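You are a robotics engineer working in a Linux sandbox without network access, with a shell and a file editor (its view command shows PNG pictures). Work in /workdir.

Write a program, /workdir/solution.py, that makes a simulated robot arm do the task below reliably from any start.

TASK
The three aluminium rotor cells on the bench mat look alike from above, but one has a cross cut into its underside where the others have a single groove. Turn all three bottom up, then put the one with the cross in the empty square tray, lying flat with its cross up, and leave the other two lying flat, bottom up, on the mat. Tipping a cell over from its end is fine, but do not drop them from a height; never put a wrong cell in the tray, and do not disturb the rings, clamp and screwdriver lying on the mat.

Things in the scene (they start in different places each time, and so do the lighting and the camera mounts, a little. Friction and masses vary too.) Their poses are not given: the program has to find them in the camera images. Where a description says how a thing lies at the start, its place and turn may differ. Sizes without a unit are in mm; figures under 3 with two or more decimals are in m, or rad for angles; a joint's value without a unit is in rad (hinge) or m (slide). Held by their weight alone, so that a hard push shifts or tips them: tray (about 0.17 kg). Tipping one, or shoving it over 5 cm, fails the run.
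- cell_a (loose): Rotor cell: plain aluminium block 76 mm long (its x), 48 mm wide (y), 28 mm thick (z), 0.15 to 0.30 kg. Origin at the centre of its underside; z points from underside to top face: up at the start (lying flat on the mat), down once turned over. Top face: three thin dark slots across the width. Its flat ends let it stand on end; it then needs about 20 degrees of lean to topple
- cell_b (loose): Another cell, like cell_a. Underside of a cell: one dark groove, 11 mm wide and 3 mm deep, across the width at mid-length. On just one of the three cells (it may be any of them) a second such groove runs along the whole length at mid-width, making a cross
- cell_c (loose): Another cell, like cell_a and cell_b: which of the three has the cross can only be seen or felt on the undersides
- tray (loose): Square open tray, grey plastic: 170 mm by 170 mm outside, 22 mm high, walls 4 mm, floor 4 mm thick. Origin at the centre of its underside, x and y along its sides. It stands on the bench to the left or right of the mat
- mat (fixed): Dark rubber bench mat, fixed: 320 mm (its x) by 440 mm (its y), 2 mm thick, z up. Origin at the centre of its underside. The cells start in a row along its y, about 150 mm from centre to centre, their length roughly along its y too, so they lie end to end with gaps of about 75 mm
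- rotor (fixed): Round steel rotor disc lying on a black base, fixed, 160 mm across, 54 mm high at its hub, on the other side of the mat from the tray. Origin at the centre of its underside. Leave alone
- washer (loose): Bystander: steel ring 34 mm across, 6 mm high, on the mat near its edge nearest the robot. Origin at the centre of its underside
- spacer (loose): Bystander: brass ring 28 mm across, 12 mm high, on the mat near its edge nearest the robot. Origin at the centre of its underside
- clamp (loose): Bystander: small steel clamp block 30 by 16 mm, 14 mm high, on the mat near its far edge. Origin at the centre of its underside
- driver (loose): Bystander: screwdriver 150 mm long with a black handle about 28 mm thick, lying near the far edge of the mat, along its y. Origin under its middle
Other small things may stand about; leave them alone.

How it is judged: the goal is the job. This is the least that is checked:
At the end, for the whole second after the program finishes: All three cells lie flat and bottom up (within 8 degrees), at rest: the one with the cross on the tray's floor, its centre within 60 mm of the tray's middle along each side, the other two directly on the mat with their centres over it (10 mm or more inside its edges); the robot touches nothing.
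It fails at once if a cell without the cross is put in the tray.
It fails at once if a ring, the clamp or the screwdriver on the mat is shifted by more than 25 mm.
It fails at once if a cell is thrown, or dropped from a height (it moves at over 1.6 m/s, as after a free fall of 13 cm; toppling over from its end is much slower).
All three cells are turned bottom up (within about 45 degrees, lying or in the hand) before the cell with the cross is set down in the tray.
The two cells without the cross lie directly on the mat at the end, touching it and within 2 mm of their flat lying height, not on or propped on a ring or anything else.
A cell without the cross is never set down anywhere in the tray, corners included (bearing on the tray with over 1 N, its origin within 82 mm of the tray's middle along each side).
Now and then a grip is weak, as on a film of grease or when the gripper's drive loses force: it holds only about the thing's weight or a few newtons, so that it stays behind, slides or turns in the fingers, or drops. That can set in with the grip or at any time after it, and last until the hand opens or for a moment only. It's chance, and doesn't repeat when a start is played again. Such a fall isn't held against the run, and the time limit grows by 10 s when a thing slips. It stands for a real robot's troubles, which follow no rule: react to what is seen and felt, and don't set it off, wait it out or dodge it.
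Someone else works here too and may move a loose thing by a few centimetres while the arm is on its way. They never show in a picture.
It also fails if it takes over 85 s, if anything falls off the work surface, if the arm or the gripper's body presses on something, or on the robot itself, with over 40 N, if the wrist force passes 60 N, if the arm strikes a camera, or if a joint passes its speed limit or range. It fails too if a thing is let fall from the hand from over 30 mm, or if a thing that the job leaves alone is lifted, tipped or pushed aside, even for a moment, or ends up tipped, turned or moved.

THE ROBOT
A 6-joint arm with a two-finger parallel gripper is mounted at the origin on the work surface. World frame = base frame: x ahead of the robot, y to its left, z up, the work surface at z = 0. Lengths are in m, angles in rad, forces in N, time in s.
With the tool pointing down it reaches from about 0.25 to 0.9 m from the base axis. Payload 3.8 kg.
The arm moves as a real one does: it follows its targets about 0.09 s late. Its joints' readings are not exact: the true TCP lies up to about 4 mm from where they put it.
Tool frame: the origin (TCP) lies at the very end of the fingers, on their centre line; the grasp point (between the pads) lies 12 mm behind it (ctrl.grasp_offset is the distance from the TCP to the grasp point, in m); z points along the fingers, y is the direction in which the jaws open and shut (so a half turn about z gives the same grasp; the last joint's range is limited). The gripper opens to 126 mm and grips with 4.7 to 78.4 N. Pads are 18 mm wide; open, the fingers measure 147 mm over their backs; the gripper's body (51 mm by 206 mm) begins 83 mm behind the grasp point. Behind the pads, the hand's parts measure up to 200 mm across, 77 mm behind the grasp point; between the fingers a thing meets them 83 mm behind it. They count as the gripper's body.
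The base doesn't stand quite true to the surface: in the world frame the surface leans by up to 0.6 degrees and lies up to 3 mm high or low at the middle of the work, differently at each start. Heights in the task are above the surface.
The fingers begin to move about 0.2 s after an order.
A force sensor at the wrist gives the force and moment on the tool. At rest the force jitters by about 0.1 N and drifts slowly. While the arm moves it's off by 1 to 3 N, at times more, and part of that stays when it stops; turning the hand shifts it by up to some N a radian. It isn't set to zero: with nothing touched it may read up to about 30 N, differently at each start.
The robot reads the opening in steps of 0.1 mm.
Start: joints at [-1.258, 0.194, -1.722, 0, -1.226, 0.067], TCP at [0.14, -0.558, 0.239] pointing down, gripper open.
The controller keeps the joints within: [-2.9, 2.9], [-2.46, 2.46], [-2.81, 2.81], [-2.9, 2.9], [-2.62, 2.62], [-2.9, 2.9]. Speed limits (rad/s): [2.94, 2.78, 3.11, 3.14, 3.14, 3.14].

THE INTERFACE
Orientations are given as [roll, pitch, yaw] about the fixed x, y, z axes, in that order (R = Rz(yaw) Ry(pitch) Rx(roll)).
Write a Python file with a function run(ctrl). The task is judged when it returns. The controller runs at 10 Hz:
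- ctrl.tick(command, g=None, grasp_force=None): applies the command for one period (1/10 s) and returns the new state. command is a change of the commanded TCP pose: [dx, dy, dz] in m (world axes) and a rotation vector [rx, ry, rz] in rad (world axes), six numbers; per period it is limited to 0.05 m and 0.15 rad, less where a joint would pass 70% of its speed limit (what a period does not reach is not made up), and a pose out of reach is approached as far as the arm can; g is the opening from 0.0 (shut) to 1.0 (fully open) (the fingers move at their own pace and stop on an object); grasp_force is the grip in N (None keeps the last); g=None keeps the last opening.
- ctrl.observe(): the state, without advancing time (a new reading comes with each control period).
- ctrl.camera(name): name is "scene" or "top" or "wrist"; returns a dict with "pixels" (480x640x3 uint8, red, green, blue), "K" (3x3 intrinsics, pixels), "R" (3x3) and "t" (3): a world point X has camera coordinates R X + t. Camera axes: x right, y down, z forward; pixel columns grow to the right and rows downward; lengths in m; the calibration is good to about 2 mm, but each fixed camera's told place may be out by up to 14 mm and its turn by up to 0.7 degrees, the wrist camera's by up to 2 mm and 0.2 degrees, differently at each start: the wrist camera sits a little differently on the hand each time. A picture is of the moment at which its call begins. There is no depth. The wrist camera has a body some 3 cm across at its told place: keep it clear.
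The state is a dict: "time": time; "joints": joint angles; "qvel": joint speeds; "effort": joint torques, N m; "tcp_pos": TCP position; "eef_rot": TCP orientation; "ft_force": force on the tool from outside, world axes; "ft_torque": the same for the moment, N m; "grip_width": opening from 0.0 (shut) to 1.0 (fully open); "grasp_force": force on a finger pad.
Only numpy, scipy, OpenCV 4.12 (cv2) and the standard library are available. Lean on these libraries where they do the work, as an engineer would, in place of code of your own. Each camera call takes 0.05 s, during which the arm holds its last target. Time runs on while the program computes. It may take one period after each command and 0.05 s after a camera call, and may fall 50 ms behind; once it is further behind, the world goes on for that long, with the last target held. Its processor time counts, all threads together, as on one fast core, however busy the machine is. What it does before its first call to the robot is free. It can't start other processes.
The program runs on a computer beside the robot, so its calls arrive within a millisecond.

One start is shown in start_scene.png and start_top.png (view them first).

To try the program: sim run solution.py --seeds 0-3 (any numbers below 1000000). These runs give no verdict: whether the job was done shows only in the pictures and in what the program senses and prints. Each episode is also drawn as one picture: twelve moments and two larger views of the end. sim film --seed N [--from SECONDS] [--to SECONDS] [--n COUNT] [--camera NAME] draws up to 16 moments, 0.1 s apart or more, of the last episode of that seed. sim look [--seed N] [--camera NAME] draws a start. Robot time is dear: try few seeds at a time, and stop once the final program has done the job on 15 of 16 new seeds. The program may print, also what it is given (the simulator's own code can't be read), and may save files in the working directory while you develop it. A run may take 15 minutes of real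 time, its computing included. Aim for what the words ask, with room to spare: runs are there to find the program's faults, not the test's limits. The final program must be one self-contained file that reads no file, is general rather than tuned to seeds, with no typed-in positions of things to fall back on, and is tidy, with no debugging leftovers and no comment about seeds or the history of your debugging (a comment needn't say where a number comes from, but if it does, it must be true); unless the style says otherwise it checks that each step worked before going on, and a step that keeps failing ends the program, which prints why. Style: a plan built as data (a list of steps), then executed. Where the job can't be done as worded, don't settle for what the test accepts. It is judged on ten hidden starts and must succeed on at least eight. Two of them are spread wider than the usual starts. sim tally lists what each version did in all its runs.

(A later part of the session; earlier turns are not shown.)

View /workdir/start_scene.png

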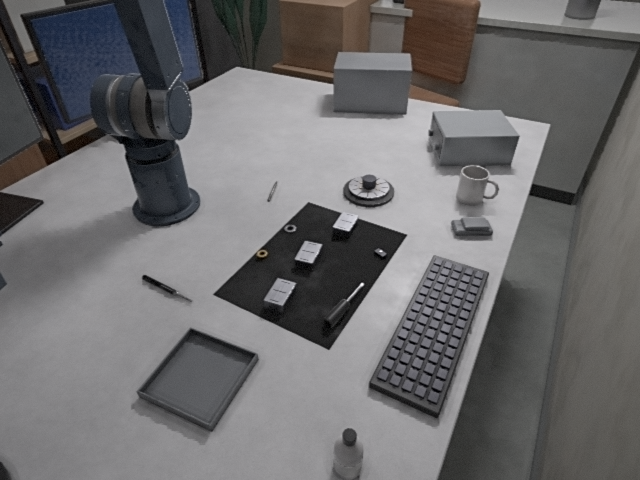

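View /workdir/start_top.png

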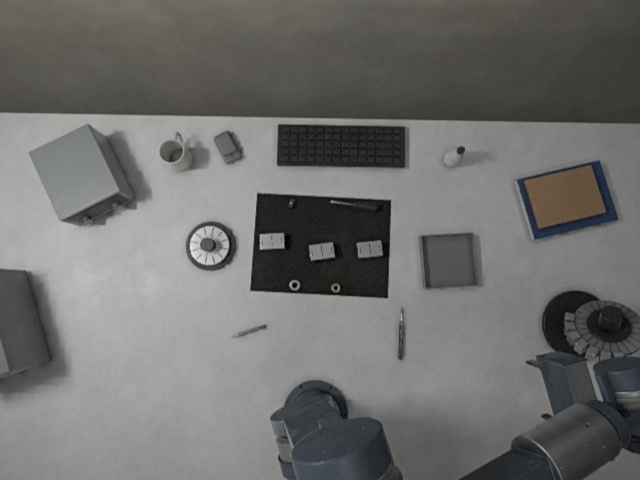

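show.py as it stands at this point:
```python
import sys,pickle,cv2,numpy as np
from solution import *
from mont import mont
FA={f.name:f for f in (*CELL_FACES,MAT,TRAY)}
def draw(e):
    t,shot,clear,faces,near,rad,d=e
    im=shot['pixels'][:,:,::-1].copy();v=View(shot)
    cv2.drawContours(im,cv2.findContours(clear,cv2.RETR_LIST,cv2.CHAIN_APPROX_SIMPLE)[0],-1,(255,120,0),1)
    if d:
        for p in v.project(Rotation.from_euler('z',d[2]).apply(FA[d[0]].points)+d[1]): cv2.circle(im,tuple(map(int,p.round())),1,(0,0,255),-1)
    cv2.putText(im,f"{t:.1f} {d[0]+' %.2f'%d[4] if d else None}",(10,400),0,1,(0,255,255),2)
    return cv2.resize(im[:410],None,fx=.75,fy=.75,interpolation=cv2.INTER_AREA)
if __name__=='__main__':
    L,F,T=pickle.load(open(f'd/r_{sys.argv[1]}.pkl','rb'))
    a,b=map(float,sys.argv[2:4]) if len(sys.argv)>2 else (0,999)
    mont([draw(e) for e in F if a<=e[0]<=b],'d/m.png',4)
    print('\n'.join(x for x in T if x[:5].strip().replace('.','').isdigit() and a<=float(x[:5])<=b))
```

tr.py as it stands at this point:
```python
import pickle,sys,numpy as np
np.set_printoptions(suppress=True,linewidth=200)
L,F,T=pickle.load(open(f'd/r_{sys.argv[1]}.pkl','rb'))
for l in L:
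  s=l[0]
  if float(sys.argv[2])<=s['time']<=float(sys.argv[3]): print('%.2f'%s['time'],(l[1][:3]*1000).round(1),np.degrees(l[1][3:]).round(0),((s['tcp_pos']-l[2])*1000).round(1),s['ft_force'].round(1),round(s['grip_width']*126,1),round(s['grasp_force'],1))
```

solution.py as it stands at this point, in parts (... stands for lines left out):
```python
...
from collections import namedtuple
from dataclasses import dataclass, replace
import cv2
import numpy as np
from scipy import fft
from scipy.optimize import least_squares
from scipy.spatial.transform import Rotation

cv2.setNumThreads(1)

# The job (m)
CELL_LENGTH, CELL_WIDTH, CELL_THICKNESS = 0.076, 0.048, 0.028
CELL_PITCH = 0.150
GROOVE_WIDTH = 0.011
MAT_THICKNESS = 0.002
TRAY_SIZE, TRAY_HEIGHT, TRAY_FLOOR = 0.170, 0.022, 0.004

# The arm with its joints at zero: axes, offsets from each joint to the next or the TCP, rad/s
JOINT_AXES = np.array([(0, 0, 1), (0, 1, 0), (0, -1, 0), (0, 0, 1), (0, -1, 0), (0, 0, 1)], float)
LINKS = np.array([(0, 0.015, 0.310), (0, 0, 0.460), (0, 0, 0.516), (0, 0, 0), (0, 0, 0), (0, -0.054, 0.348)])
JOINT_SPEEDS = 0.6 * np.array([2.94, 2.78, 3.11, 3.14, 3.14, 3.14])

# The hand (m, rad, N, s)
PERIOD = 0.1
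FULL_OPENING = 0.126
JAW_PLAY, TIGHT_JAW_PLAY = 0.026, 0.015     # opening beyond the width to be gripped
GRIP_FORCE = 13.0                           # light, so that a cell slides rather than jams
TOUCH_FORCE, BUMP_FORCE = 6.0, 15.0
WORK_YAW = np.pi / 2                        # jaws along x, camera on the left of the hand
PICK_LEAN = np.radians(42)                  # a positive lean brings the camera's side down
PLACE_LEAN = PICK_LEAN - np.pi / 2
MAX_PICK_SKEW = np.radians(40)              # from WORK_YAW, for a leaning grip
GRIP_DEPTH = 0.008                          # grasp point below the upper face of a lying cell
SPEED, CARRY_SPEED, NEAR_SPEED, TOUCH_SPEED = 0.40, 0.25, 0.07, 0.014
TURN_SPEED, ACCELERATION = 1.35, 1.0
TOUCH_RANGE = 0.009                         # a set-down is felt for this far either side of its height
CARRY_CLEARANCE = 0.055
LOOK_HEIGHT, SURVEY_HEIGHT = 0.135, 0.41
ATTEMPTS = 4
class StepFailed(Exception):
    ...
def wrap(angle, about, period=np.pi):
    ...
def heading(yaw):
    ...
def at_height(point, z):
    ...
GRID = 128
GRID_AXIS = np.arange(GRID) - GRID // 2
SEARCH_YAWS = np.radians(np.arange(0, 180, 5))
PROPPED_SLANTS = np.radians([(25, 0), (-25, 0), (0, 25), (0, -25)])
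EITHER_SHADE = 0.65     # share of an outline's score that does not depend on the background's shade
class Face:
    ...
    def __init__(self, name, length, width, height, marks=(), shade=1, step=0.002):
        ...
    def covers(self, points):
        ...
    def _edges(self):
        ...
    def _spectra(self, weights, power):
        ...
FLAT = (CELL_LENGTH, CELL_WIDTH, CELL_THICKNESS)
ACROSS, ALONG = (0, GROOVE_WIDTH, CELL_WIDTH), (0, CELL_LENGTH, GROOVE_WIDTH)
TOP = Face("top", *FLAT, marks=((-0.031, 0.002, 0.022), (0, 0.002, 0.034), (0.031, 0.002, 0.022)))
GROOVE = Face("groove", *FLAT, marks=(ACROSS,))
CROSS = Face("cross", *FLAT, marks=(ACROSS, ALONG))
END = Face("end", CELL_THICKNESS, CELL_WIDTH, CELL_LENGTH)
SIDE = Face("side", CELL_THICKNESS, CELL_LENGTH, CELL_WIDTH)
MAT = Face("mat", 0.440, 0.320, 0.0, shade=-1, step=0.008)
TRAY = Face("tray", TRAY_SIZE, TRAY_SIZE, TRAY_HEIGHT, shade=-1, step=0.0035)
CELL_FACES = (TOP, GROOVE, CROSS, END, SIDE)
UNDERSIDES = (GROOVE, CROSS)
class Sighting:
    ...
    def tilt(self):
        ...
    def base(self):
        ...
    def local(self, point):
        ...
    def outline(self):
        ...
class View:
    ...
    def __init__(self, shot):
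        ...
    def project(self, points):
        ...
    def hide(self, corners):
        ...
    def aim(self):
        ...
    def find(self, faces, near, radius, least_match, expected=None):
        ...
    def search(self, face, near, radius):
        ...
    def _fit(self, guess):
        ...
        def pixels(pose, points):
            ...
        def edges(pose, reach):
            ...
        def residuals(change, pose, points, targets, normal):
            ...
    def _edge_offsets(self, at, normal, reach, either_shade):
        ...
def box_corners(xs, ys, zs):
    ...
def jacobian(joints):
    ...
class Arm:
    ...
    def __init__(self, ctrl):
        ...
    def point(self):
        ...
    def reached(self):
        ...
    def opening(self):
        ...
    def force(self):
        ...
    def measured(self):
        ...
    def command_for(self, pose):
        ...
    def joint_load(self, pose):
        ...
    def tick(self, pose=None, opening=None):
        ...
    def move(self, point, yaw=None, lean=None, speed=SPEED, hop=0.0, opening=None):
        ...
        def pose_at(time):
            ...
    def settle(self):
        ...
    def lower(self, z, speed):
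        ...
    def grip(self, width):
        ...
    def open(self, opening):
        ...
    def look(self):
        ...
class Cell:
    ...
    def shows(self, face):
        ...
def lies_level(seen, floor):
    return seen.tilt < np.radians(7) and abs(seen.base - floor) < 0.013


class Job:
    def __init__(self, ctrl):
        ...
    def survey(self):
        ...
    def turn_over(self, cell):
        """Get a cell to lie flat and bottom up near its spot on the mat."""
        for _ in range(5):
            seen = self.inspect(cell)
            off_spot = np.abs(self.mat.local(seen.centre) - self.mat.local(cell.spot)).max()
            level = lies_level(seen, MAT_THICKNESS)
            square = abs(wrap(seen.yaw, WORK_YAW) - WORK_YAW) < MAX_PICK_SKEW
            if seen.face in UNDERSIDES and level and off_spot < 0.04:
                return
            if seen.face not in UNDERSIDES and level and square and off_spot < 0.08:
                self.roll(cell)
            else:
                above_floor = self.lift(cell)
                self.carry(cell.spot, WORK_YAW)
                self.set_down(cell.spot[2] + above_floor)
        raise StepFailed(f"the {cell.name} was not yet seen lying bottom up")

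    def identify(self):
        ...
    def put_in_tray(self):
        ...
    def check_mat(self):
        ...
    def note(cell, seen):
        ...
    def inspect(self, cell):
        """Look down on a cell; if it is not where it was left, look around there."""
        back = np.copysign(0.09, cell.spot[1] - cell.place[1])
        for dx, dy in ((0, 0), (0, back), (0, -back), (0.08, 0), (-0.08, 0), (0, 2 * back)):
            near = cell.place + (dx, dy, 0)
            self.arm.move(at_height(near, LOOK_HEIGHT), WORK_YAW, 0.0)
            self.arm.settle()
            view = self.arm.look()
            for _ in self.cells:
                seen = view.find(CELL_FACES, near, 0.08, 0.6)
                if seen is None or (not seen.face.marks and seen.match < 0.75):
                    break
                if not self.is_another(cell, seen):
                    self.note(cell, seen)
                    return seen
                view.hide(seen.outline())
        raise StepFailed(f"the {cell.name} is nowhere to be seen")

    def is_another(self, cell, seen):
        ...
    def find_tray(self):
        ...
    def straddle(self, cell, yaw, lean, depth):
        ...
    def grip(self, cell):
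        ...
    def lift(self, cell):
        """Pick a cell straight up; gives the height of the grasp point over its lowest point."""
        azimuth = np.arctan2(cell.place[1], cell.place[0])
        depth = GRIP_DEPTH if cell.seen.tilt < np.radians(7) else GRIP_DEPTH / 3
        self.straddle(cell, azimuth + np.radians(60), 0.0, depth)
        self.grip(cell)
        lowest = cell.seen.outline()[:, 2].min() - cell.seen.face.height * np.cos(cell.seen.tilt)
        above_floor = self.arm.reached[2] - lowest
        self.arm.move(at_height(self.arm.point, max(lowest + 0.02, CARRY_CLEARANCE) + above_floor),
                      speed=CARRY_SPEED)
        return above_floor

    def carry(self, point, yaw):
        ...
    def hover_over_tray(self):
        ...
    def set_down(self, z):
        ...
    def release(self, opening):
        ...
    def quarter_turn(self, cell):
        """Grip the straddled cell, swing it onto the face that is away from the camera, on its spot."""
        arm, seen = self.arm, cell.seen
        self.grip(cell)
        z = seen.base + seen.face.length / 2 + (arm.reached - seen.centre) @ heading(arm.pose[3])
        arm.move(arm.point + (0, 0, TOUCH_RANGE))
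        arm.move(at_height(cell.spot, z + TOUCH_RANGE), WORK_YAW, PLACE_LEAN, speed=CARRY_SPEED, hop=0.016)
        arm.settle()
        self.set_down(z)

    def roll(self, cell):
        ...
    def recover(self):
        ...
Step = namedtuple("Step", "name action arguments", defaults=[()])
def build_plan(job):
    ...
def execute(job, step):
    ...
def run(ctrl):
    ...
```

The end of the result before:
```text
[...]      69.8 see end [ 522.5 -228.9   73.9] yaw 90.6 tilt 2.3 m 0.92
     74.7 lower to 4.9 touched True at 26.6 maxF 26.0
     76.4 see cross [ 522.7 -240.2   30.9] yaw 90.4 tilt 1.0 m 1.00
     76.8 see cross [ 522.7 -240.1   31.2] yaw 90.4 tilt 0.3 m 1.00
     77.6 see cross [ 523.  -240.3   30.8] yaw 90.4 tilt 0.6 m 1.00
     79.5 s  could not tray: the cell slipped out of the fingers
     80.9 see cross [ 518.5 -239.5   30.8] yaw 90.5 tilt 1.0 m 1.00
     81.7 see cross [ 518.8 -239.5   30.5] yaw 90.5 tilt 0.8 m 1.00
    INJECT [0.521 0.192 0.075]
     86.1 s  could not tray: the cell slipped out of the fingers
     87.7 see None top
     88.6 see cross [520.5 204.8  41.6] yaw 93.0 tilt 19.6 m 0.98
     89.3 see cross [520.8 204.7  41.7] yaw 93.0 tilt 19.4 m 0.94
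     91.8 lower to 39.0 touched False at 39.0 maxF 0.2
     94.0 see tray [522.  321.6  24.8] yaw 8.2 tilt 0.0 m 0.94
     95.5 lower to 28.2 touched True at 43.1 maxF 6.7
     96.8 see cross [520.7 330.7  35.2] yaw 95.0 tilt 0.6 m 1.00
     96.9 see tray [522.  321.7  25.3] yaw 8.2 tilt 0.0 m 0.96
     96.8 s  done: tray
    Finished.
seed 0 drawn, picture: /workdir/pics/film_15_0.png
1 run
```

```bash
cd /workdir; python3 show.py 951ae652 28 57 >/dev/null; python3 tr.py 951ae652 33.4 34.5;python3 tr.py 951ae652 78.4 79.6
```

View /workdir/d/m.png

```text
33.46 [496.2 -78.7  41.5] [-2.  0.] [-0.6 -0.4 -0.2] [  2.4   9.7 -18.3] 102.0 0.0
33.56 [496.2 -78.7  41.5] [-2.  0.] [-0.6 -0.4 -0.2] [  2.4   9.4 -18.4] 102.0 0.0
33.66 [496.2 -78.7  41.5] [-2.  0.] [-0.6 -0.4 -0.2] [  2.2   9.5 -18.5] 88.1 0.0
33.76 [496.2 -78.7  41.5] [-2.  0.] [-0.6 -0.4 -0.2] [  2.    9.3 -19. ] 75.9 13.0
33.86 [496.2 -78.7  41.5] [-2.  0.] [-0.6 -0.4 -0.2] [  2.    9.  -18.5] 75.9 13.0
33.96 [496.2 -78.7  46.5] [-2.  0.] [-0.6 -0.4 -5.1] [  2.   10.2 -19.4] 75.9 5.9
34.06 [496.2 -78.7  61.5] [-2.  0.] [ -2.2  -0.3 -15.7] [  3.1   8.8 -20. ] 75.9 5.7
34.16 [496.2 -78.7  82. ] [-2.  0.] [ -5.2  -0.  -21.5] [  1.5   8.7 -19.4] 75.4 5.3
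34.26 [496.2 -78.7  93.6] [-2.  0.] [ -2.6  -0.3 -12.7] [  1.8   8.3 -17.6] 31.7 0.0
34.36 [496.2 -78.7  93.6] [-2.  0.] [ 0.5 -0.5  0.5] [  2.9   9.3 -16.7] 4.2 0.0
34.46 [496.2 -78.7  93.6] [-2.  0.] [ 0.8 -0.5  2.1] [  1.9   9.4 -18.5] 0.5 0.0
78.48 [ 523.  -240.3   22.8] [90. -0.] [-0.6 -0.2  1.8] [  3.5   4.3 -18.8] 74.0 0.0
78.58 [ 523.  -240.3   22.8] [90. -0.] [-0.7 -0.2 -0.4] [  3.7   4.7 -18.4] 74.0 0.0
78.68 [ 523.  -240.3   22.8] [90. -0.] [-0.6 -0.3 -0.3] [  3.7   4.8 -18.3] 74.0 0.0
78.78 [ 523.  -240.3   22.8] [90. -0.] [-0.6 -0.3 -0.3] [  3.5   5.  -18.3] 74.0 0.0
78.88 [ 523.  -240.3   22.8] [90. -0.] [-0.6 -0.3 -0.3] [  3.5   4.8 -18.2] 60.0 0.0
78.98 [ 523.  -240.3   22.8] [90. -0.] [-0.5 -0.3 -0.3] [  4.1   4.9 -18.4] 47.8 13.0
79.08 [ 523.  -240.3   22.8] [90. -0.] [-0.5 -0.3 -0.3] [  4.1   4.9 -18.8] 47.8 13.0
79.18 [ 523.  -240.3   27.8] [90. -0.] [-0.6 -0.3 -5.3] [  3.2   5.2 -19.5] 47.8 13.0
79.28 [ 523.  -240.3   42.8] [90. -0.] [ -1.5   0.1 -15.9] [  4.6   4.3 -21. ] 47.8 13.0
79.38 [ 523.  -240.3   62.7] [90. -0.] [ -4.6   1.3 -21.2] [  4.7   4.  -20.2] 41.6 0.0
79.48 [ 523.  -240.3   73.4] [90. -0.] [ -2.6   0.5 -11.6] [  2.9   5.6 -17.4] 6.7 0.0
79.58 [ 523.  -240.3   73.4] [90. -0.] [ 0.8 -0.7  1.5] [  4.    4.9 -16.6] 0.9 0.0
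```

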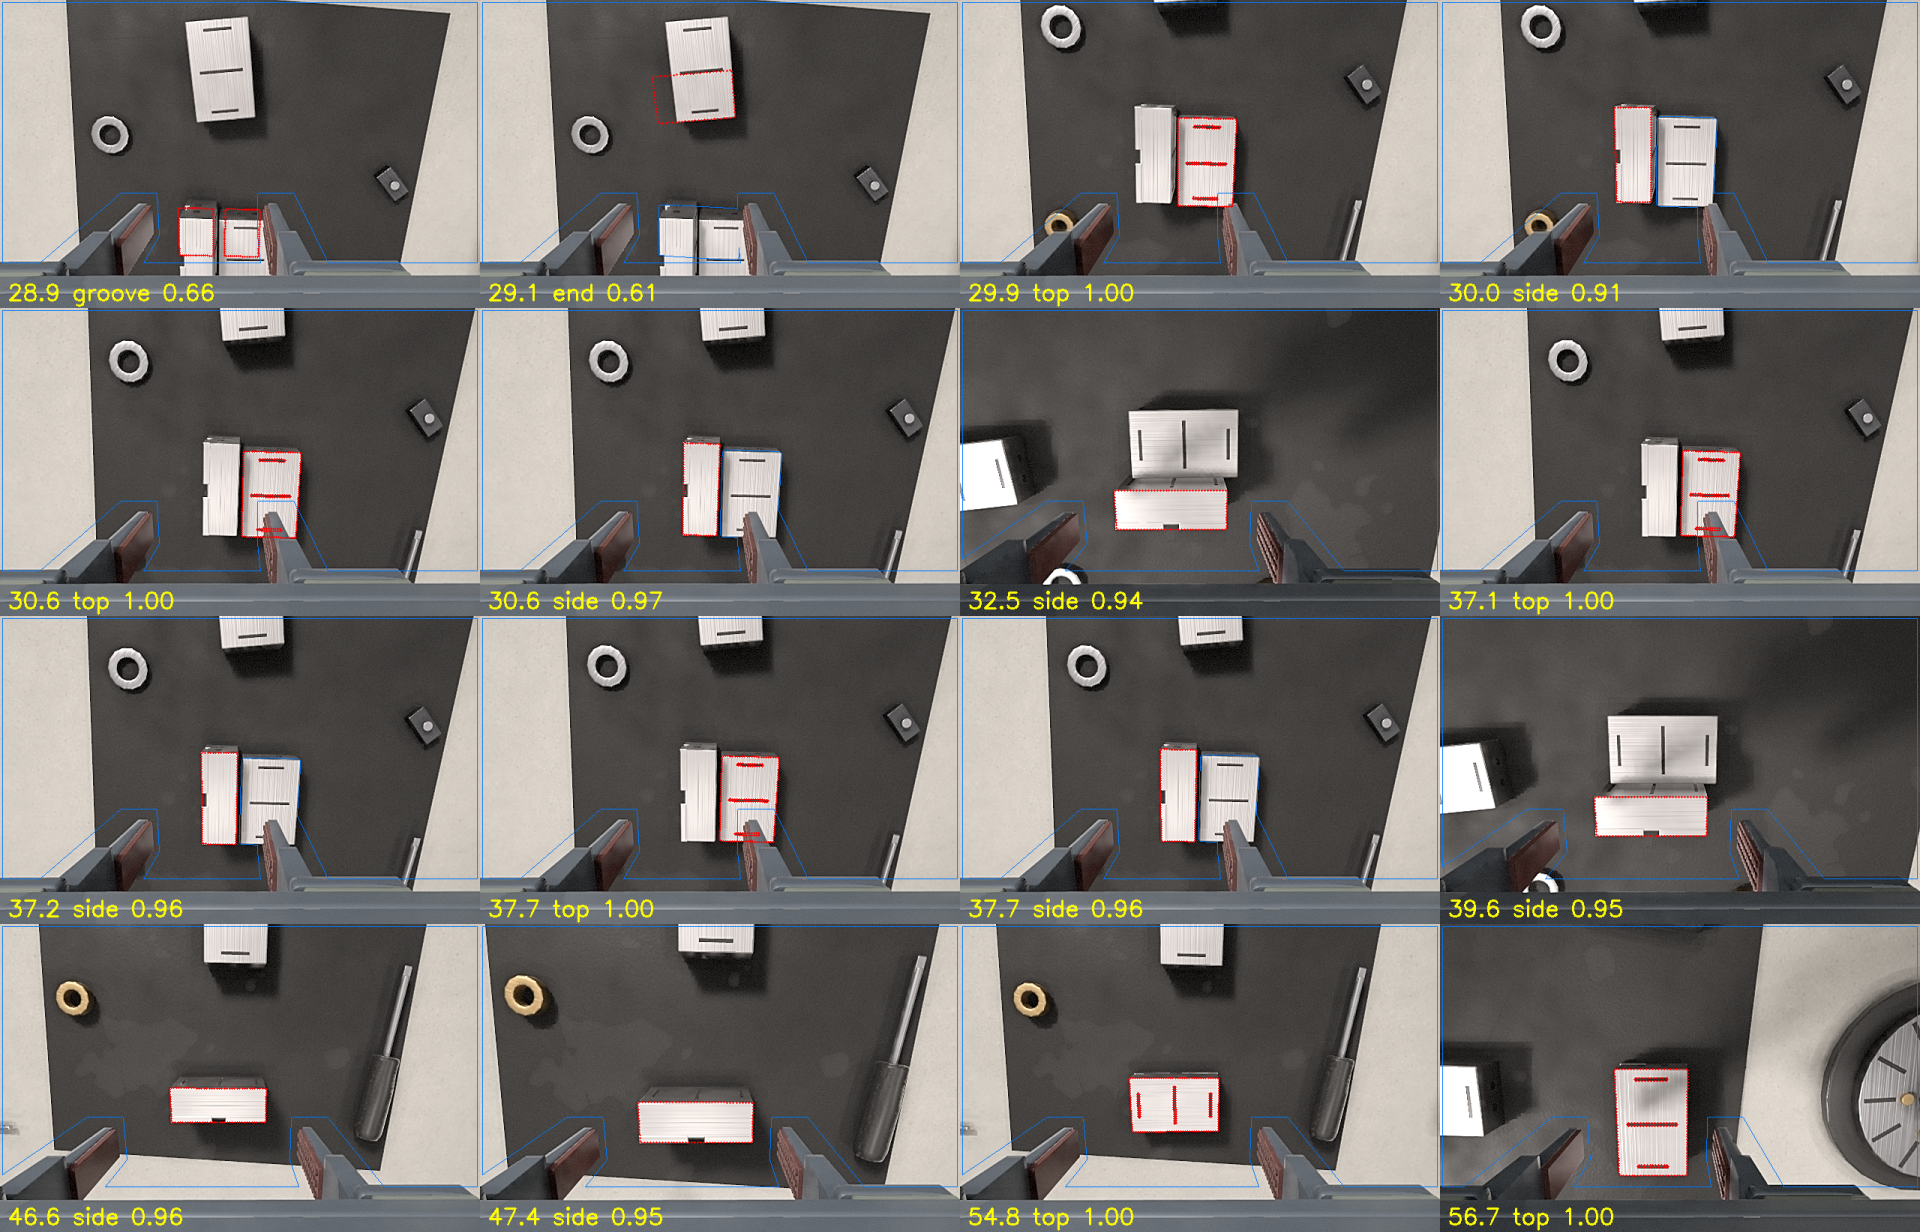

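```bash
cd /workdir; python3 - <<'E'
s=open('solution.py').read()
def rep(a,b):
    global s
    assert s.count(a)==1,a
    s=s.replace(a,b)
rep("(not seen.face.marks and seen.match < 0.75)","(seen.face is not CROSS and seen.match < 0.75)")
rep('''    return seen.tilt < np.radians(7) and abs(seen.base - floor) < 0.013''','''    """Whether a cell rests on a floor, not propped against or stacked on something."""
    return seen.tilt < LEVEL_TILT and seen.base < floor + 0.015''')
rep("cell.seen.tilt < np.radians(7)","cell.seen.tilt < LEVEL_TILT")
rep("TRAY_FLOOR = 0.170, 0.022, 0.004\n","TRAY_FLOOR = 0.170, 0.022, 0.004\nLEVEL_TILT = np.radians(7)\n")
rep("# The job (m)","# The job (m, rad)")
rep('was not yet seen lying bottom up")','is not yet in place, last seen with its {cell.seen.face.name} up")')
rep("swing it onto the face that is away from the camera, on its spot","swing the face that is towards the camera upward, set it on its spot")
open('solution.py','w').write(s)
E
cat solution.py; python3 -m pyflakes solution.py; awk 'length>112' solution.py
```

```text
"""Turn three rotor cells bottom up and put the one with the cross in the tray.

A cell is turned over in two quarter turns. The hand, leaning to one side, grips it across its
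width, swings to the other side and stands it on end; it lets go, swings back and does the same
again. Things are found by fitting the outline and markings of their upward face to a picture.
Every step starts from a fresh look, so it can be repeated after a slip or if a thing was moved.
"""
from collections import namedtuple
from dataclasses import dataclass, replace

import cv2
import numpy as np
from scipy import fft
from scipy.optimize import least_squares
from scipy.spatial.transform import Rotation

cv2.setNumThreads(1)

# The job (m, rad)
CELL_LENGTH, CELL_WIDTH, CELL_THICKNESS = 0.076, 0.048, 0.028
CELL_PITCH = 0.150
GROOVE_WIDTH = 0.011
MAT_THICKNESS = 0.002
TRAY_SIZE, TRAY_HEIGHT, TRAY_FLOOR = 0.170, 0.022, 0.004
LEVEL_TILT = np.radians(7)

# The arm with its joints at zero: axes, offsets from each joint to the next or the TCP, rad/s
JOINT_AXES = np.array([(0, 0, 1), (0, 1, 0), (0, -1, 0), (0, 0, 1), (0, -1, 0), (0, 0, 1)], float)
LINKS = np.array([(0, 0.015, 0.310), (0, 0, 0.460), (0, 0, 0.516), (0, 0, 0), (0, 0, 0), (0, -0.054, 0.348)])
JOINT_SPEEDS = 0.6 * np.array([2.94, 2.78, 3.11, 3.14, 3.14, 3.14])

# The hand (m, rad, N, s)
PERIOD = 0.1
FULL_OPENING = 0.126
JAW_PLAY, TIGHT_JAW_PLAY = 0.026, 0.015     # opening beyond the width to be gripped
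GRIP_FORCE = 13.0                           # light, so that a cell slides rather than jams
TOUCH_FORCE, BUMP_FORCE = 6.0, 15.0
WORK_YAW = np.pi / 2                        # jaws along x, camera on the left of the hand
PICK_LEAN = np.radians(42)                  # a positive lean brings the camera's side down
PLACE_LEAN = PICK_LEAN - np.pi / 2
MAX_PICK_SKEW = np.radians(40)              # from WORK_YAW, for a leaning grip
GRIP_DEPTH = 0.008                          # grasp point below the upper face of a lying cell
SPEED, CARRY_SPEED, NEAR_SPEED, TOUCH_SPEED = 0.40, 0.25, 0.07, 0.014
TURN_SPEED, ACCELERATION = 1.35, 1.0
TOUCH_RANGE = 0.009                         # a set-down is felt for this far either side of its height
CARRY_CLEARANCE = 0.055
LOOK_HEIGHT, SURVEY_HEIGHT = 0.135, 0.41

ATTEMPTS = 4


class StepFailed(Exception):
    """A step did not have the effect it should have had."""


def wrap(angle, about, period=np.pi):
    """The angle, give or take whole periods, that is nearest to `about`."""
    return about + (angle - about + period / 2) % period - period / 2


def heading(yaw):
    return np.array([np.cos(yaw), np.sin(yaw), 0.0])


def at_height(point, z):
    return np.array([point[0], point[1], z])


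# ---------------------------------------------------------------- vision

GRID = 128
GRID_AXIS = np.arange(GRID) - GRID // 2
SEARCH_YAWS = np.radians(np.arange(0, 180, 5))
PROPPED_SLANTS = np.radians([(25, 0), (-25, 0), (0, 25), (0, -25)])
EITHER_SHADE = 0.65     # share of an outline's score that does not depend on the background's shade


class Face:
    """The upward rectangle of a thing: length along its yaw, width across, height over its base.

    `marks` are dark rectangles (offset along the length, length, width), `shade` is +1 for a face
    lighter than its surroundings and -1 for a darker one, `step` the spacing of its search grid.
    """

    def __init__(self, name, length, width, height, marks=(), shade=1, step=0.002):
        self.name, self.length, self.width, self.height = name, length, width, height
        self.marks, self.shade, self.step = marks, shade, step
        self.points, self.normals = self._edges()
        self.outline = (np.abs(self.points[:, :2]) > np.array([length, width]) / 2 - 1e-6).any(axis=1)
        self.signed = self._spectra(1 - EITHER_SHADE * self.outline, 1)
        self.unsigned = self._spectra(EITHER_SHADE * self.outline, 2)

    def covers(self, points):
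        """Which points of the face's plane lie on its unmarked part."""
        u, v = points[:, 0], np.abs(points[:, 1])
        inside = (np.abs(u) < self.length / 2) & (v < self.width / 2)
        for offset, length, width in self.marks:
            inside &= (np.abs(u - offset) > length / 2) | (v > width / 2)
        return inside

    def _edges(self):
        """Points along every edge, with the normals that lead to the lighter side."""
        points, normals = [], []
        for offset, length, width in ((0, self.length, self.width), *self.marks):
            for normal, reach, span in (((1, 0, 0), length, width), ((0, 1, 0), width, length)):
                count = int(span / self.step)
                along = (np.arange(count) - (count - 1) / 2) * self.step
                line = np.outer(along, np.cross((0, 0, 1), normal)) + (offset, 0, 0)
                for side in (-0.5, 0.5):
                    points.append(line + side * reach * np.array(normal))
                    normals.append(np.tile(normal, (count, 1)))
        points, normals = np.vstack(points), np.vstack(normals)
        rise = 1.0 * self.covers(points + 1e-4 * normals) - self.covers(points - 1e-4 * normals)
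        return points[rise != 0], (self.shade * rise[:, None] * normals)[rise != 0]

    def _spectra(self, weights, power):
        """Per search yaw, the conjugate spectrum of the normals as complex numbers.

        Raising them to the power 2 makes them blind to which side of an edge is the lighter.
        """
        wave = 2j * np.pi * fft.fftfreq(GRID)
        spectra = []
        for turn in np.exp(1j * SEARCH_YAWS):
            place = self.points @ (1, 1j, 0) * turn / self.step
            normal = weights * (self.normals @ (1, 1j, 0) * turn).conj() ** power
            spectra.append((np.exp(np.outer(wave, place.imag)) * normal) @ np.exp(np.outer(place.real, wave)))
        return np.array(spectra, np.complex64)


FLAT = (CELL_LENGTH, CELL_WIDTH, CELL_THICKNESS)
ACROSS, ALONG = (0, GROOVE_WIDTH, CELL_WIDTH), (0, CELL_LENGTH, GROOVE_WIDTH)
TOP = Face("top", *FLAT, marks=((-0.031, 0.002, 0.022), (0, 0.002, 0.034), (0.031, 0.002, 0.022)))
GROOVE = Face("groove", *FLAT, marks=(ACROSS,))
CROSS = Face("cross", *FLAT, marks=(ACROSS, ALONG))
END = Face("end", CELL_THICKNESS, CELL_WIDTH, CELL_LENGTH)
SIDE = Face("side", CELL_THICKNESS, CELL_LENGTH, CELL_WIDTH)
MAT = Face("mat", 0.440, 0.320, 0.0, shade=-1, step=0.008)
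TRAY = Face("tray", TRAY_SIZE, TRAY_SIZE, TRAY_HEIGHT, shade=-1, step=0.0035)
CELL_FACES = (TOP, GROOVE, CROSS, END, SIDE)
UNDERSIDES = (GROOVE, CROSS)


@dataclass
class Sighting:
    face: Face
    centre: np.ndarray      # middle of the upward face
    yaw: float
    slant: tuple            # pitch and roll
    match: float            # share of the edge points in view that were found
    evidence: float         # edge points found less those missed

    @property
    def tilt(self):
        return np.hypot(*self.slant)

    @property
    def base(self):
        """Height of what the thing stands on."""
        return self.centre[2] - self.face.height

    def local(self, point):
        """A point's offset along and across the face."""
        return Rotation.from_euler("z", -self.yaw).apply(point - self.centre)[:2]

    def outline(self):
        return self.centre + Rotation.from_euler("ZYX", [self.yaw, *self.slant]).apply(self.face.points)


class View:
    """One calibrated picture."""

    def __init__(self, shot):
        grey = cv2.cvtColor(shot["pixels"], cv2.COLOR_RGB2GRAY).astype(np.float32)
        self.grey = cv2.GaussianBlur(grey, (0, 0), 0.8)
        self.K, self.R, self.t = (np.asarray(shot[key], float) for key in "KRt")
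        self.matrix = self.K @ np.c_[self.R, self.t]
        self.clear = np.zeros(grey.shape, np.uint8)
        self.clear[3:-3, 3:-3] = 1

    def project(self, points):
        pixels = points @ self.matrix[:, :3].T + self.matrix[:, 3]
        return pixels[:, :2] / pixels[:, 2:]

    def hide(self, corners):
        """Ignore the part of the picture behind a convex body."""
        cv2.fillConvexPoly(self.clear, cv2.convexHull(self.project(corners).astype(np.int32)), 0)

    def aim(self):
        """Where the camera's axis meets the work surface."""
        eye, axis = -self.R.T @ self.t, self.R[2]
        return eye - axis * eye[2] / axis[2]

    def find(self, faces, near, radius, least_match, expected=None):
        """Best sighting of one of the faces on a thing standing within radius of `near`, or None."""
        guesses = sorted((self.search(face, near, radius) for face in faces),
                         key=lambda guess: -guess.evidence)[:3]
        fits = [self._fit(guess) for guess in guesses + ([expected] if expected else [])]
        if max(fit.match for fit in fits) < 0.9:
            fits += [self._fit(replace(guess, slant=slant))
                     for guess in guesses if guess.face.marks for slant in PROPPED_SLANTS]
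        return max((fit for fit in fits if fit.match >= least_match),
                   key=lambda fit: fit.evidence, default=None)

    def search(self, face, near, radius):
        """Correlate the face's edges, at every yaw, with the picture laid onto the face's plane."""
        z, fine = near[2] + face.height, face.step / 2
        x0, y0 = near[:2] - (GRID + 0.5) * fine
        warp = self.matrix @ np.array([[fine, 0, x0], [0, fine, y0], [0, 0, z], [0, 0, 1]])
        plan, clear = (
            cv2.resize(cv2.warpPerspective(image, warp, (2 * GRID, 2 * GRID),
                                           flags=cv2.INTER_LINEAR | cv2.WARP_INVERSE_MAP),
                       (GRID, GRID), interpolation=cv2.INTER_AREA)
            for image in (self.grey, self.clear))
        plan = np.log(plan + 20)
        slope = (cv2.Sobel(plan, -1, 1, 0) + 1j * cv2.Sobel(plan, -1, 0, 1)) / 4
        slope *= cv2.erode(clear, None, borderValue=0) / (np.abs(slope) + 0.12)
        slope = slope.astype(np.complex64)
        scores = fft.ifft2(face.signed * fft.fft2(slope)
                           + face.unsigned * fft.fft2(slope * np.exp(1j * np.angle(slope)))).real

        x, y = np.meshgrid(near[0] + GRID_AXIS * face.step, near[1] + GRID_AXIS * face.step)
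        allowed = np.hypot(x - near[0], y - near[1]) <= radius
        turn, row, column = np.unravel_index(np.argmax(np.where(allowed, scores, -np.inf)), scores.shape)
        score, count = scores[turn, row, column], len(face.points)
        return Sighting(face, np.array([x[row, column], y[row, column], z]), SEARCH_YAWS[turn],
                        (0, 0), score / count, score - 0.3 * count)

    def _fit(self, guess):
        """Pull the face's edge points onto the edges in the picture."""
        face = guess.face
        start = np.r_[guess.centre, guess.yaw, guess.slant]
        stiffness = np.array([0, 0, 60, 0, 8, 8]) * (1 if face in CELL_FACES else 100)

        def pixels(pose, points):
            return self.project(Rotation.from_euler("ZYX", pose[3:]).apply(points) + pose[:3])

        def edges(pose, reach):
            at = pixels(pose, face.points)
            tangent = pixels(pose, face.points + 1e-3 * np.cross((0, 0, 1), face.normals)) - at
            normal = tangent[:, ::-1] * (-1, 1) / np.linalg.norm(tangent, axis=1, keepdims=True)
            return (at, normal, *self._edge_offsets(at, normal, reach, face.outline))

        def residuals(change, pose, points, targets, normal):
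            return np.r_[np.sum((pixels(pose + change, points) - targets) * normal, axis=1),
                         stiffness * (pose + change - start)]

        step_pixels = max(face.step * self.K[0, 0] / (self.R @ guess.centre + self.t)[2], 3)
        pose = start
        for reach in step_pixels * np.array([3, 2, 1.3, 0.8]):
            at, normal, offset, found, _ = edges(pose, reach)
            if found.sum() < 12:
                break
            targets = at + offset[:, None] * normal
            pose = pose + least_squares(
                residuals, np.zeros(6), loss="soft_l1", f_scale=0.5, max_nfev=10, ftol=1e-2,
                x_scale=(0.003, 0.003, 0.006, 0.06, 0.15, 0.15),
                args=(pose, face.points[found], targets[found], normal[found])).x
        _, _, offset, found, in_view = edges(pose, step_pixels)
        hits = np.sum(found & (np.abs(offset) < 0.5 * step_pixels))
        expected = max(in_view.sum(), 0.5 * len(face.points))
        return Sighting(face, pose[:3], pose[3], pose[4:], hits / expected,
                        2 * hits - expected)

    def _edge_offsets(self, at, normal, reach, either_shade):
        """Per point: pixels to the steepest rise along its normal, is that an edge, is it in view."""
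        offsets = np.arange(-reach - 1, reach + 1.01, 0.5)
        where = (at[:, None] + offsets[:, None] * normal[:, None]).astype(np.float32)
        profile = cv2.remap(self.grey, where, None, cv2.INTER_LINEAR)
        in_view = cv2.remap(self.clear, where, None, cv2.INTER_NEAREST).all(axis=1)
        rise = profile[:, 4:] - profile[:, :-4]
        rise = np.maximum(rise, -0.5 * rise * either_shade[:, None])
        peak = np.clip(rise.argmax(axis=1), 1, rise.shape[1] - 2)
        rows = np.arange(len(at))
        before, best, after = (rise[rows, peak + shift] for shift in (-1, 0, 1))
        fraction = np.clip((after - before) / np.maximum(2 * (2 * best - before - after), 1e-6), -1, 1)
        strong = best > 4 + 0.06 * profile[rows, peak + 2]
        return offsets[peak + 2] + 0.5 * fraction, strong & in_view, in_view


# ---------------------------------------------------------------- motion

def box_corners(xs, ys, zs):
    return np.array(np.meshgrid(xs, ys, zs)).reshape(3, -1).T


def jacobian(joints):
    """TCP twist per unit speed of each joint."""
    rotation, position, axes, origins = np.eye(3), np.zeros(3), [], []
    for angle, axis, link in zip(joints, JOINT_AXES, LINKS):
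        axes.append(rotation @ axis)
        origins.append(position)
        rotation = rotation @ cv2.Rodrigues(angle * axis)[0]
        position = position + rotation @ link
    return np.c_[np.cross(axes, position - np.array(origins)), axes].T


class Arm:
    """Drives the hand's pose: grasp point x, y, z, then yaw, then lean about the jaws' axis."""

    def __init__(self, ctrl):
        self.ctrl = ctrl
        self.state = ctrl.observe()
        self.held = None                # width of the cell in the hand
        self.sent = self.measured()     # TCP position and rotation last commanded
        self.pose = np.r_[self.reached, self.state["eef_rot"][2], 0.0]

    @property
    def point(self):
        """The grasp point as commanded."""
        return self.pose[:3].copy()

    @property
    def reached(self):
        """The grasp point as measured."""
        position, rotation = self.measured()
        return position - rotation.apply([0, 0, self.ctrl.grasp_offset])

    @property
    def opening(self):
        return self.state["grip_width"] * FULL_OPENING

    @property
    def force(self):
        return np.array(self.state["ft_force"])
< truncated lines 325-386 >
...point)
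        raise StepFailed("the arm did not reach its pose")

    def lower(self, z, speed):
        """Go straight down to z, or until something is touched; tells whether it was."""
        rest_force = self.force[2]
        for _ in range(int(max(self.pose[2] - z, 0) / (speed * PERIOD)) + 8):
            drop = np.clip(self.pose[2] - z, 0, speed * PERIOD)
            self.tick(self.pose - (0, 0, drop, 0, 0))
            if self.force[2] - rest_force > TOUCH_FORCE:
                self.tick(self.pose + (0, 0, max(self.reached[2] - self.pose[2], 0), 0, 0))
                if self.force[2] - rest_force > TOUCH_FORCE / 2:
                    return True
            elif drop < 1e-6:
                break
        return False

    def grip(self, width):
        for _ in range(10):
            before = self.opening
            self.tick(opening=0.0)
            if self.opening < width + 0.004 and before - self.opening < 0.0005:
                break
        if abs(self.opening - width) > 0.004:
            raise StepFailed(f"the jaws closed to {1000 * self.opening:.0f} mm, not {1000 * width:.0f} mm")
        self.held = width

    def open(self, opening):
        self.held = None
        for _ in range(10):
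            self.tick(opening=opening)
            if self.opening > opening - 0.008:
                return
        raise StepFailed("the jaws did not open")

    def look(self):
        """The wrist camera's view, without the parts that the hand and a held cell cover."""
        view = View(self.ctrl.camera("wrist"))
        view.clear[int(view.K[1, 2] + 0.28 * view.K[1, 1]):] = 0
        position, rotation = self.measured()
        half = self.opening / 2
        bodies = [box_corners((-0.013, 0.013), (side * (half - 0.002), side * (half + 0.018)), (-0.085, 0.003))
                  for side in (-1, 1)]
        if self.held:
            bodies.append(box_corners((-0.044, 0.044), (-half - 0.002, half + 0.002), (-0.024, 0.014)))
        for corners in bodies:
            view.hide(position + rotation.apply(corners))
        return view


# ---------------------------------------------------------------- the job

@dataclass
class Cell:
    name: str
    spot: np.ndarray = None     # its own place on the mat's centre line
    place: np.ndarray = None    # where it was last seen or let go
    seen: Sighting = None

    def shows(self, face):
        return self.seen is not None and self.seen.face is face


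def lies_level(seen, floor):
    """Whether a cell rests on a floor, not propped against or stacked on something."""
    return seen.tilt < LEVEL_TILT and seen.base < floor + 0.015


class Job:
    def __init__(self, ctrl):
        self.ctrl = ctrl
        self.arm = Arm(ctrl)
        self.cells = [Cell("right cell"), Cell("middle cell"), Cell("left cell")]
        self.mat = self.tray = self.crossed = self.in_hand = None

    # Steps: each returns only once it has seen that its goal is met, or raises StepFailed.

    def survey(self):
        """Find the mat and tray from overhead, then the mat and cells from the wrist."""
        overhead = View(self.ctrl.camera("top"))
        rough = overhead.find([MAT], overhead.aim(), 0.25, 0.5)
        if rough is None:
            raise StepFailed("the overhead camera shows no mat")
        beside = heading(rough.yaw) * (MAT.length / 2 + 0.9 * TRAY_SIZE)
        self.tray = max((overhead.search(TRAY, rough.centre + side * beside, 0.13) for side in (-1, 1)),
                        key=lambda tray: tray.match)
        if self.tray.match < 0.35:
            raise StepFailed("the overhead camera shows no tray")

        self.arm.move(at_height(rough.centre, SURVEY_HEIGHT) + 0.02 * heading(WORK_YAW), WORK_YAW, 0.0,
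                      opening=FULL_OPENING)
        self.arm.settle()
        view = self.arm.look()
        self.mat = view.find([MAT], rough.centre, 0.06, 0.5)
        if self.mat is None:
            raise StepFailed("the wrist camera shows no mat")
        self.tray.centre[:2] += (self.mat.centre - rough.centre)[:2]
        row = heading(wrap(self.mat.yaw, WORK_YAW))
        for index, cell in enumerate(self.cells):
            cell.place = cell.spot = at_height(self.mat.centre + (index - 1) * CELL_PITCH * row, MAT_THICKNESS)
            seen = view.find([TOP], cell.spot, 0.08, 0.5)
            if seen is not None:
                self.note(cell, seen)

    def turn_over(self, cell):
        """Get a cell to lie flat and bottom up near its spot on the mat."""
        for _ in range(5):
            seen = self.inspect(cell)
            off_spot = np.abs(self.mat.local(seen.centre) - self.mat.local(cell.spot)).max()
            level = lies_level(seen, MAT_THICKNESS)
            square = abs(wrap(seen.yaw, WORK_YAW) - WORK_YAW) < MAX_PICK_SKEW
            if seen.face in UNDERSIDES and level and off_spot < 0.04:
                return
            if seen.face not in UNDERSIDES and level and square and off_spot < 0.08:
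                self.roll(cell)
            else:
                above_floor = self.lift(cell)
                self.carry(cell.spot, WORK_YAW)
                self.set_down(cell.spot[2] + above_floor)
        raise StepFailed(f"the {cell.name} is not yet in place, last seen with its {cell.seen.face.name} up")

    def identify(self):
        """Pick out the one cell with the cross, looking at all three again if that is in doubt."""
        if sum(cell.shows(CROSS) for cell in self.cells) != 1:
            for cell in self.cells:
                self.turn_over(cell)
        crossed = [cell for cell in self.cells if cell.shows(CROSS)]
        if len(crossed) != 1:
            raise StepFailed(f"{len(crossed)} cells show a cross")
        self.crossed = crossed[0]

    def put_in_tray(self):
        """Get the cell with the cross to lie cross up on the tray's floor."""
        cell = self.crossed
        for _ in range(4):
            seen = self.inspect(cell)
            if seen.face is not CROSS:
                self.turn_over(cell)
                continue
            if np.abs(self.tray.local(seen.centre)).max() < TRAY_SIZE / 2:
                self.find_tray()
                if np.abs(self.tray.local(seen.centre)).max() < 0.045 and lies_level(seen, TRAY_FLOOR):
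                    return
            above_floor = self.lift(cell)
            self.hover_over_tray()
            self.set_down(TRAY_FLOOR + above_floor)
        raise StepFailed("the cell with the cross was not yet seen lying in the tray")

    def check_mat(self):
        """See that the other two cells still lie bottom up on the mat, and put right any that doesn't."""
        others = [cell for cell in self.cells if cell is not self.crossed]
        for cell in sorted(others, key=lambda cell: np.linalg.norm(cell.place - self.arm.point)):
            self.turn_over(cell)

    # Looking

    @staticmethod
    def note(cell, seen):
        cell.seen, cell.place = seen, at_height(seen.centre, MAT_THICKNESS)

    def inspect(self, cell):
        """Look down on a cell; if it is not where it was left, look around there."""
        back = np.copysign(0.09, cell.spot[1] - cell.place[1])
        for dx, dy in ((0, 0), (0, back), (0, -back), (0.08, 0), (-0.08, 0), (0, 2 * back)):
            near = cell.place + (dx, dy, 0)
            self.arm.move(at_height(near, LOOK_HEIGHT), WORK_YAW, 0.0)
            self.arm.settle()
            view = self.arm.look()
            for _ in self.cells:
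                seen = view.find(CELL_FACES, near, 0.08, 0.6)
                if seen is None or (seen.face is not CROSS and seen.match < 0.75):
                    break
                if not self.is_another(cell, seen):
                    self.note(cell, seen)
                    return seen
                view.hide(seen.outline())
        raise StepFailed(f"the {cell.name} is nowhere to be seen")

    def is_another(self, cell, seen):
        """Whether a sighting is of one of the other cells, going by its underside or else its place."""
        if self.crossed and seen.face in UNDERSIDES and (seen.face is CROSS) != (cell is self.crossed):
            return True
        return any(other.shows(seen.face) and np.linalg.norm(other.seen.centre - seen.centre) < 0.03
                   for other in self.cells if other is not cell)

    def find_tray(self):
        seen = self.arm.look().find([TRAY], at_height(self.tray.centre, 0.0), 0.08, 0.35)
        if seen is None:
            raise StepFailed("the wrist camera shows no tray")
        self.tray = seen

    # Handling

    def straddle(self, cell, yaw, lean, depth):
        """Hover over a cell, look again in case it has moved, and lower the open jaws around it."""
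        arm, seen = self.arm, cell.seen
        face = seen.face
        for _ in range(3):
            hover = seen.centre + (0, 0, 0.030 if lean else 0.045)
            arm.move(hover, wrap(seen.yaw, yaw), lean, opening=face.width + JAW_PLAY)
            arm.settle()
            seen = arm.look().find([face], at_height(seen.centre, seen.base), 0.06, 0.6, expected=seen)
            if seen is None:
                raise StepFailed(f"lost sight of the {cell.name}")
            self.note(cell, seen)
            if np.linalg.norm((seen.centre - hover)[:2]) < 0.012:
                break
        else:
            raise StepFailed(f"the {cell.name} keeps moving")

        along, across = np.abs(self.mat.local(seen.centre))
        in_the_open = along < MAT.length / 2 and across < 0.055 and lies_level(seen, MAT_THICKNESS)
        arm.move(seen.centre + (0, 0, 0.022), wrap(seen.yaw, arm.pose[3]),
                 opening=face.width + (JAW_PLAY if in_the_open else TIGHT_JAW_PLAY))
        if not in_the_open:
            arm.settle()
        if arm.lower(seen.centre[2] - depth, NEAR_SPEED if in_the_open else TOUCH_SPEED):
            arm.move(arm.point + (0, 0, 0.002))
            if arm.point[2] > seen.centre[2] + 0.006:
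                raise StepFailed(f"the fingers landed on something at the {cell.name}")

    def grip(self, cell):
        self.arm.grip(cell.seen.face.width)
        self.in_hand = cell

    def lift(self, cell):
        """Pick a cell straight up; gives the height of the grasp point over its lowest point."""
        azimuth = np.arctan2(cell.place[1], cell.place[0])
        depth = GRIP_DEPTH if cell.seen.tilt < LEVEL_TILT else GRIP_DEPTH / 3
        self.straddle(cell, azimuth + np.radians(60), 0.0, depth)
        self.grip(cell)
        lowest = cell.seen.outline()[:, 2].min() - cell.seen.face.height * np.cos(cell.seen.tilt)
        above_floor = self.arm.reached[2] - lowest
        self.arm.move(at_height(self.arm.point, max(lowest + 0.02, CARRY_CLEARANCE) + above_floor),
                      speed=CARRY_SPEED)
        return above_floor

    def carry(self, point, yaw):
        self.arm.move(at_height(point, self.arm.point[2]), yaw, speed=CARRY_SPEED)
        self.arm.settle()

    def hover_over_tray(self):
        """Carry the held cell over the tray's middle, looking again in case the tray has moved."""
        for _ in range(3):
            aim = self.tray.centre
            azimuth = np.arctan2(aim[1], aim[0])
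            self.carry(aim, wrap(self.tray.yaw, min(WORK_YAW, azimuth + np.radians(110)), np.pi / 2))
            self.find_tray()
            if np.linalg.norm((self.tray.centre - aim)[:2]) < 0.010:
                return
        raise StepFailed("the tray keeps moving")

    def set_down(self, z):
        """Lower the held cell until it touches, expected with the grasp point at z, and let go."""
        arm = self.arm
        if arm.point[2] < z + 1.5 * TOUCH_RANGE or not arm.lower(z + TOUCH_RANGE, NEAR_SPEED):
            arm.lower(z - 1.5 * TOUCH_RANGE, TOUCH_SPEED)
        self.release(arm.held + JAW_PLAY)

    def release(self, opening):
        if self.in_hand:
            self.in_hand.place, self.in_hand = at_height(self.arm.reached, MAT_THICKNESS), None
        self.arm.open(opening)

    def quarter_turn(self, cell):
        """Grip the straddled cell, swing the face that is towards the camera upward, set it on its spot."""
        arm, seen = self.arm, cell.seen
        self.grip(cell)
        z = seen.base + seen.face.length / 2 + (arm.reached - seen.centre) @ heading(arm.pose[3])
        arm.move(arm.point + (0, 0, TOUCH_RANGE))
        arm.move(at_height(cell.spot, z + TOUCH_RANGE), WORK_YAW, PLACE_LEAN, speed=CARRY_SPEED, hop=0.016)
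        arm.settle()
        self.set_down(z)

    def roll(self, cell):
        """Roll a cell on by quarter turns: two if its top is up, otherwise one."""
        arm = self.arm
        if cell.shows(TOP):
            self.straddle(cell, WORK_YAW, PICK_LEAN, GRIP_DEPTH)
            floor = cell.seen.base
            self.quarter_turn(cell)
            seen = arm.look().find([END], at_height(arm.point, floor), 0.025, 0.6)
            if seen is None or not lies_level(seen, floor):
                raise StepFailed(f"the {cell.name} did not stay on its end")
            self.note(cell, seen)
        else:
            self.straddle(cell, WORK_YAW, 0.0, cell.seen.face.height / 2)
        seen = cell.seen
        yaw = wrap(seen.yaw, WORK_YAW)
        grasp = seen.centre + (CELL_THICKNESS / 2 - GRIP_DEPTH) * heading(yaw) - (0, 0, seen.face.height / 2)
        arm.move(grasp, yaw, PICK_LEAN)
        arm.settle()
        self.quarter_turn(cell)

    def recover(self):
        """Put a cell that is still held back on its spot, let go, and get clear."""
        arm = self.arm
        if arm.held:
            self.carry(self.in_hand.spot, arm.pose[3])
            self.set_down(MAT_THICKNESS + CELL_THICKNESS - GRIP_DEPTH)
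        else:
            self.release(min(max(arm.opening, CELL_WIDTH) + TIGHT_JAW_PLAY, FULL_OPENING))
        arm.move(at_height(arm.point, max(arm.point[2], LOOK_HEIGHT)))


Step = namedtuple("Step", "name action arguments", defaults=[()])


def build_plan(job):
    return [
        Step("survey the bench", job.survey),
        *(Step(f"turn the {cell.name} over", job.turn_over, (cell,)) for cell in job.cells),
        Step("identify the cell with the cross", job.identify),
        Step("put it in the tray", job.put_in_tray),
        Step("check the cells on the mat", job.check_mat),
    ]


def execute(job, step):
    """Do one step, trying again after a failure; tells whether it worked in the end."""
    for attempt in range(ATTEMPTS):
        try:
            if attempt:
                job.recover()
            step.action(*step.arguments)
            print(f"{job.arm.state['time']:5.1f} s  done: {step.name}")
            return True
        except StepFailed as failure:
            print(f"{job.arm.state['time']:5.1f} s  could not {step.name}: {failure}")
    return False


def run(ctrl):
    job = Job(ctrl)
    for step in build_plan(job):
        if not execute(job, step):
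            print(f"Stopped: could not {step.name} in {ATTEMPTS} attempts.")
            return
    print("Finished.")
```

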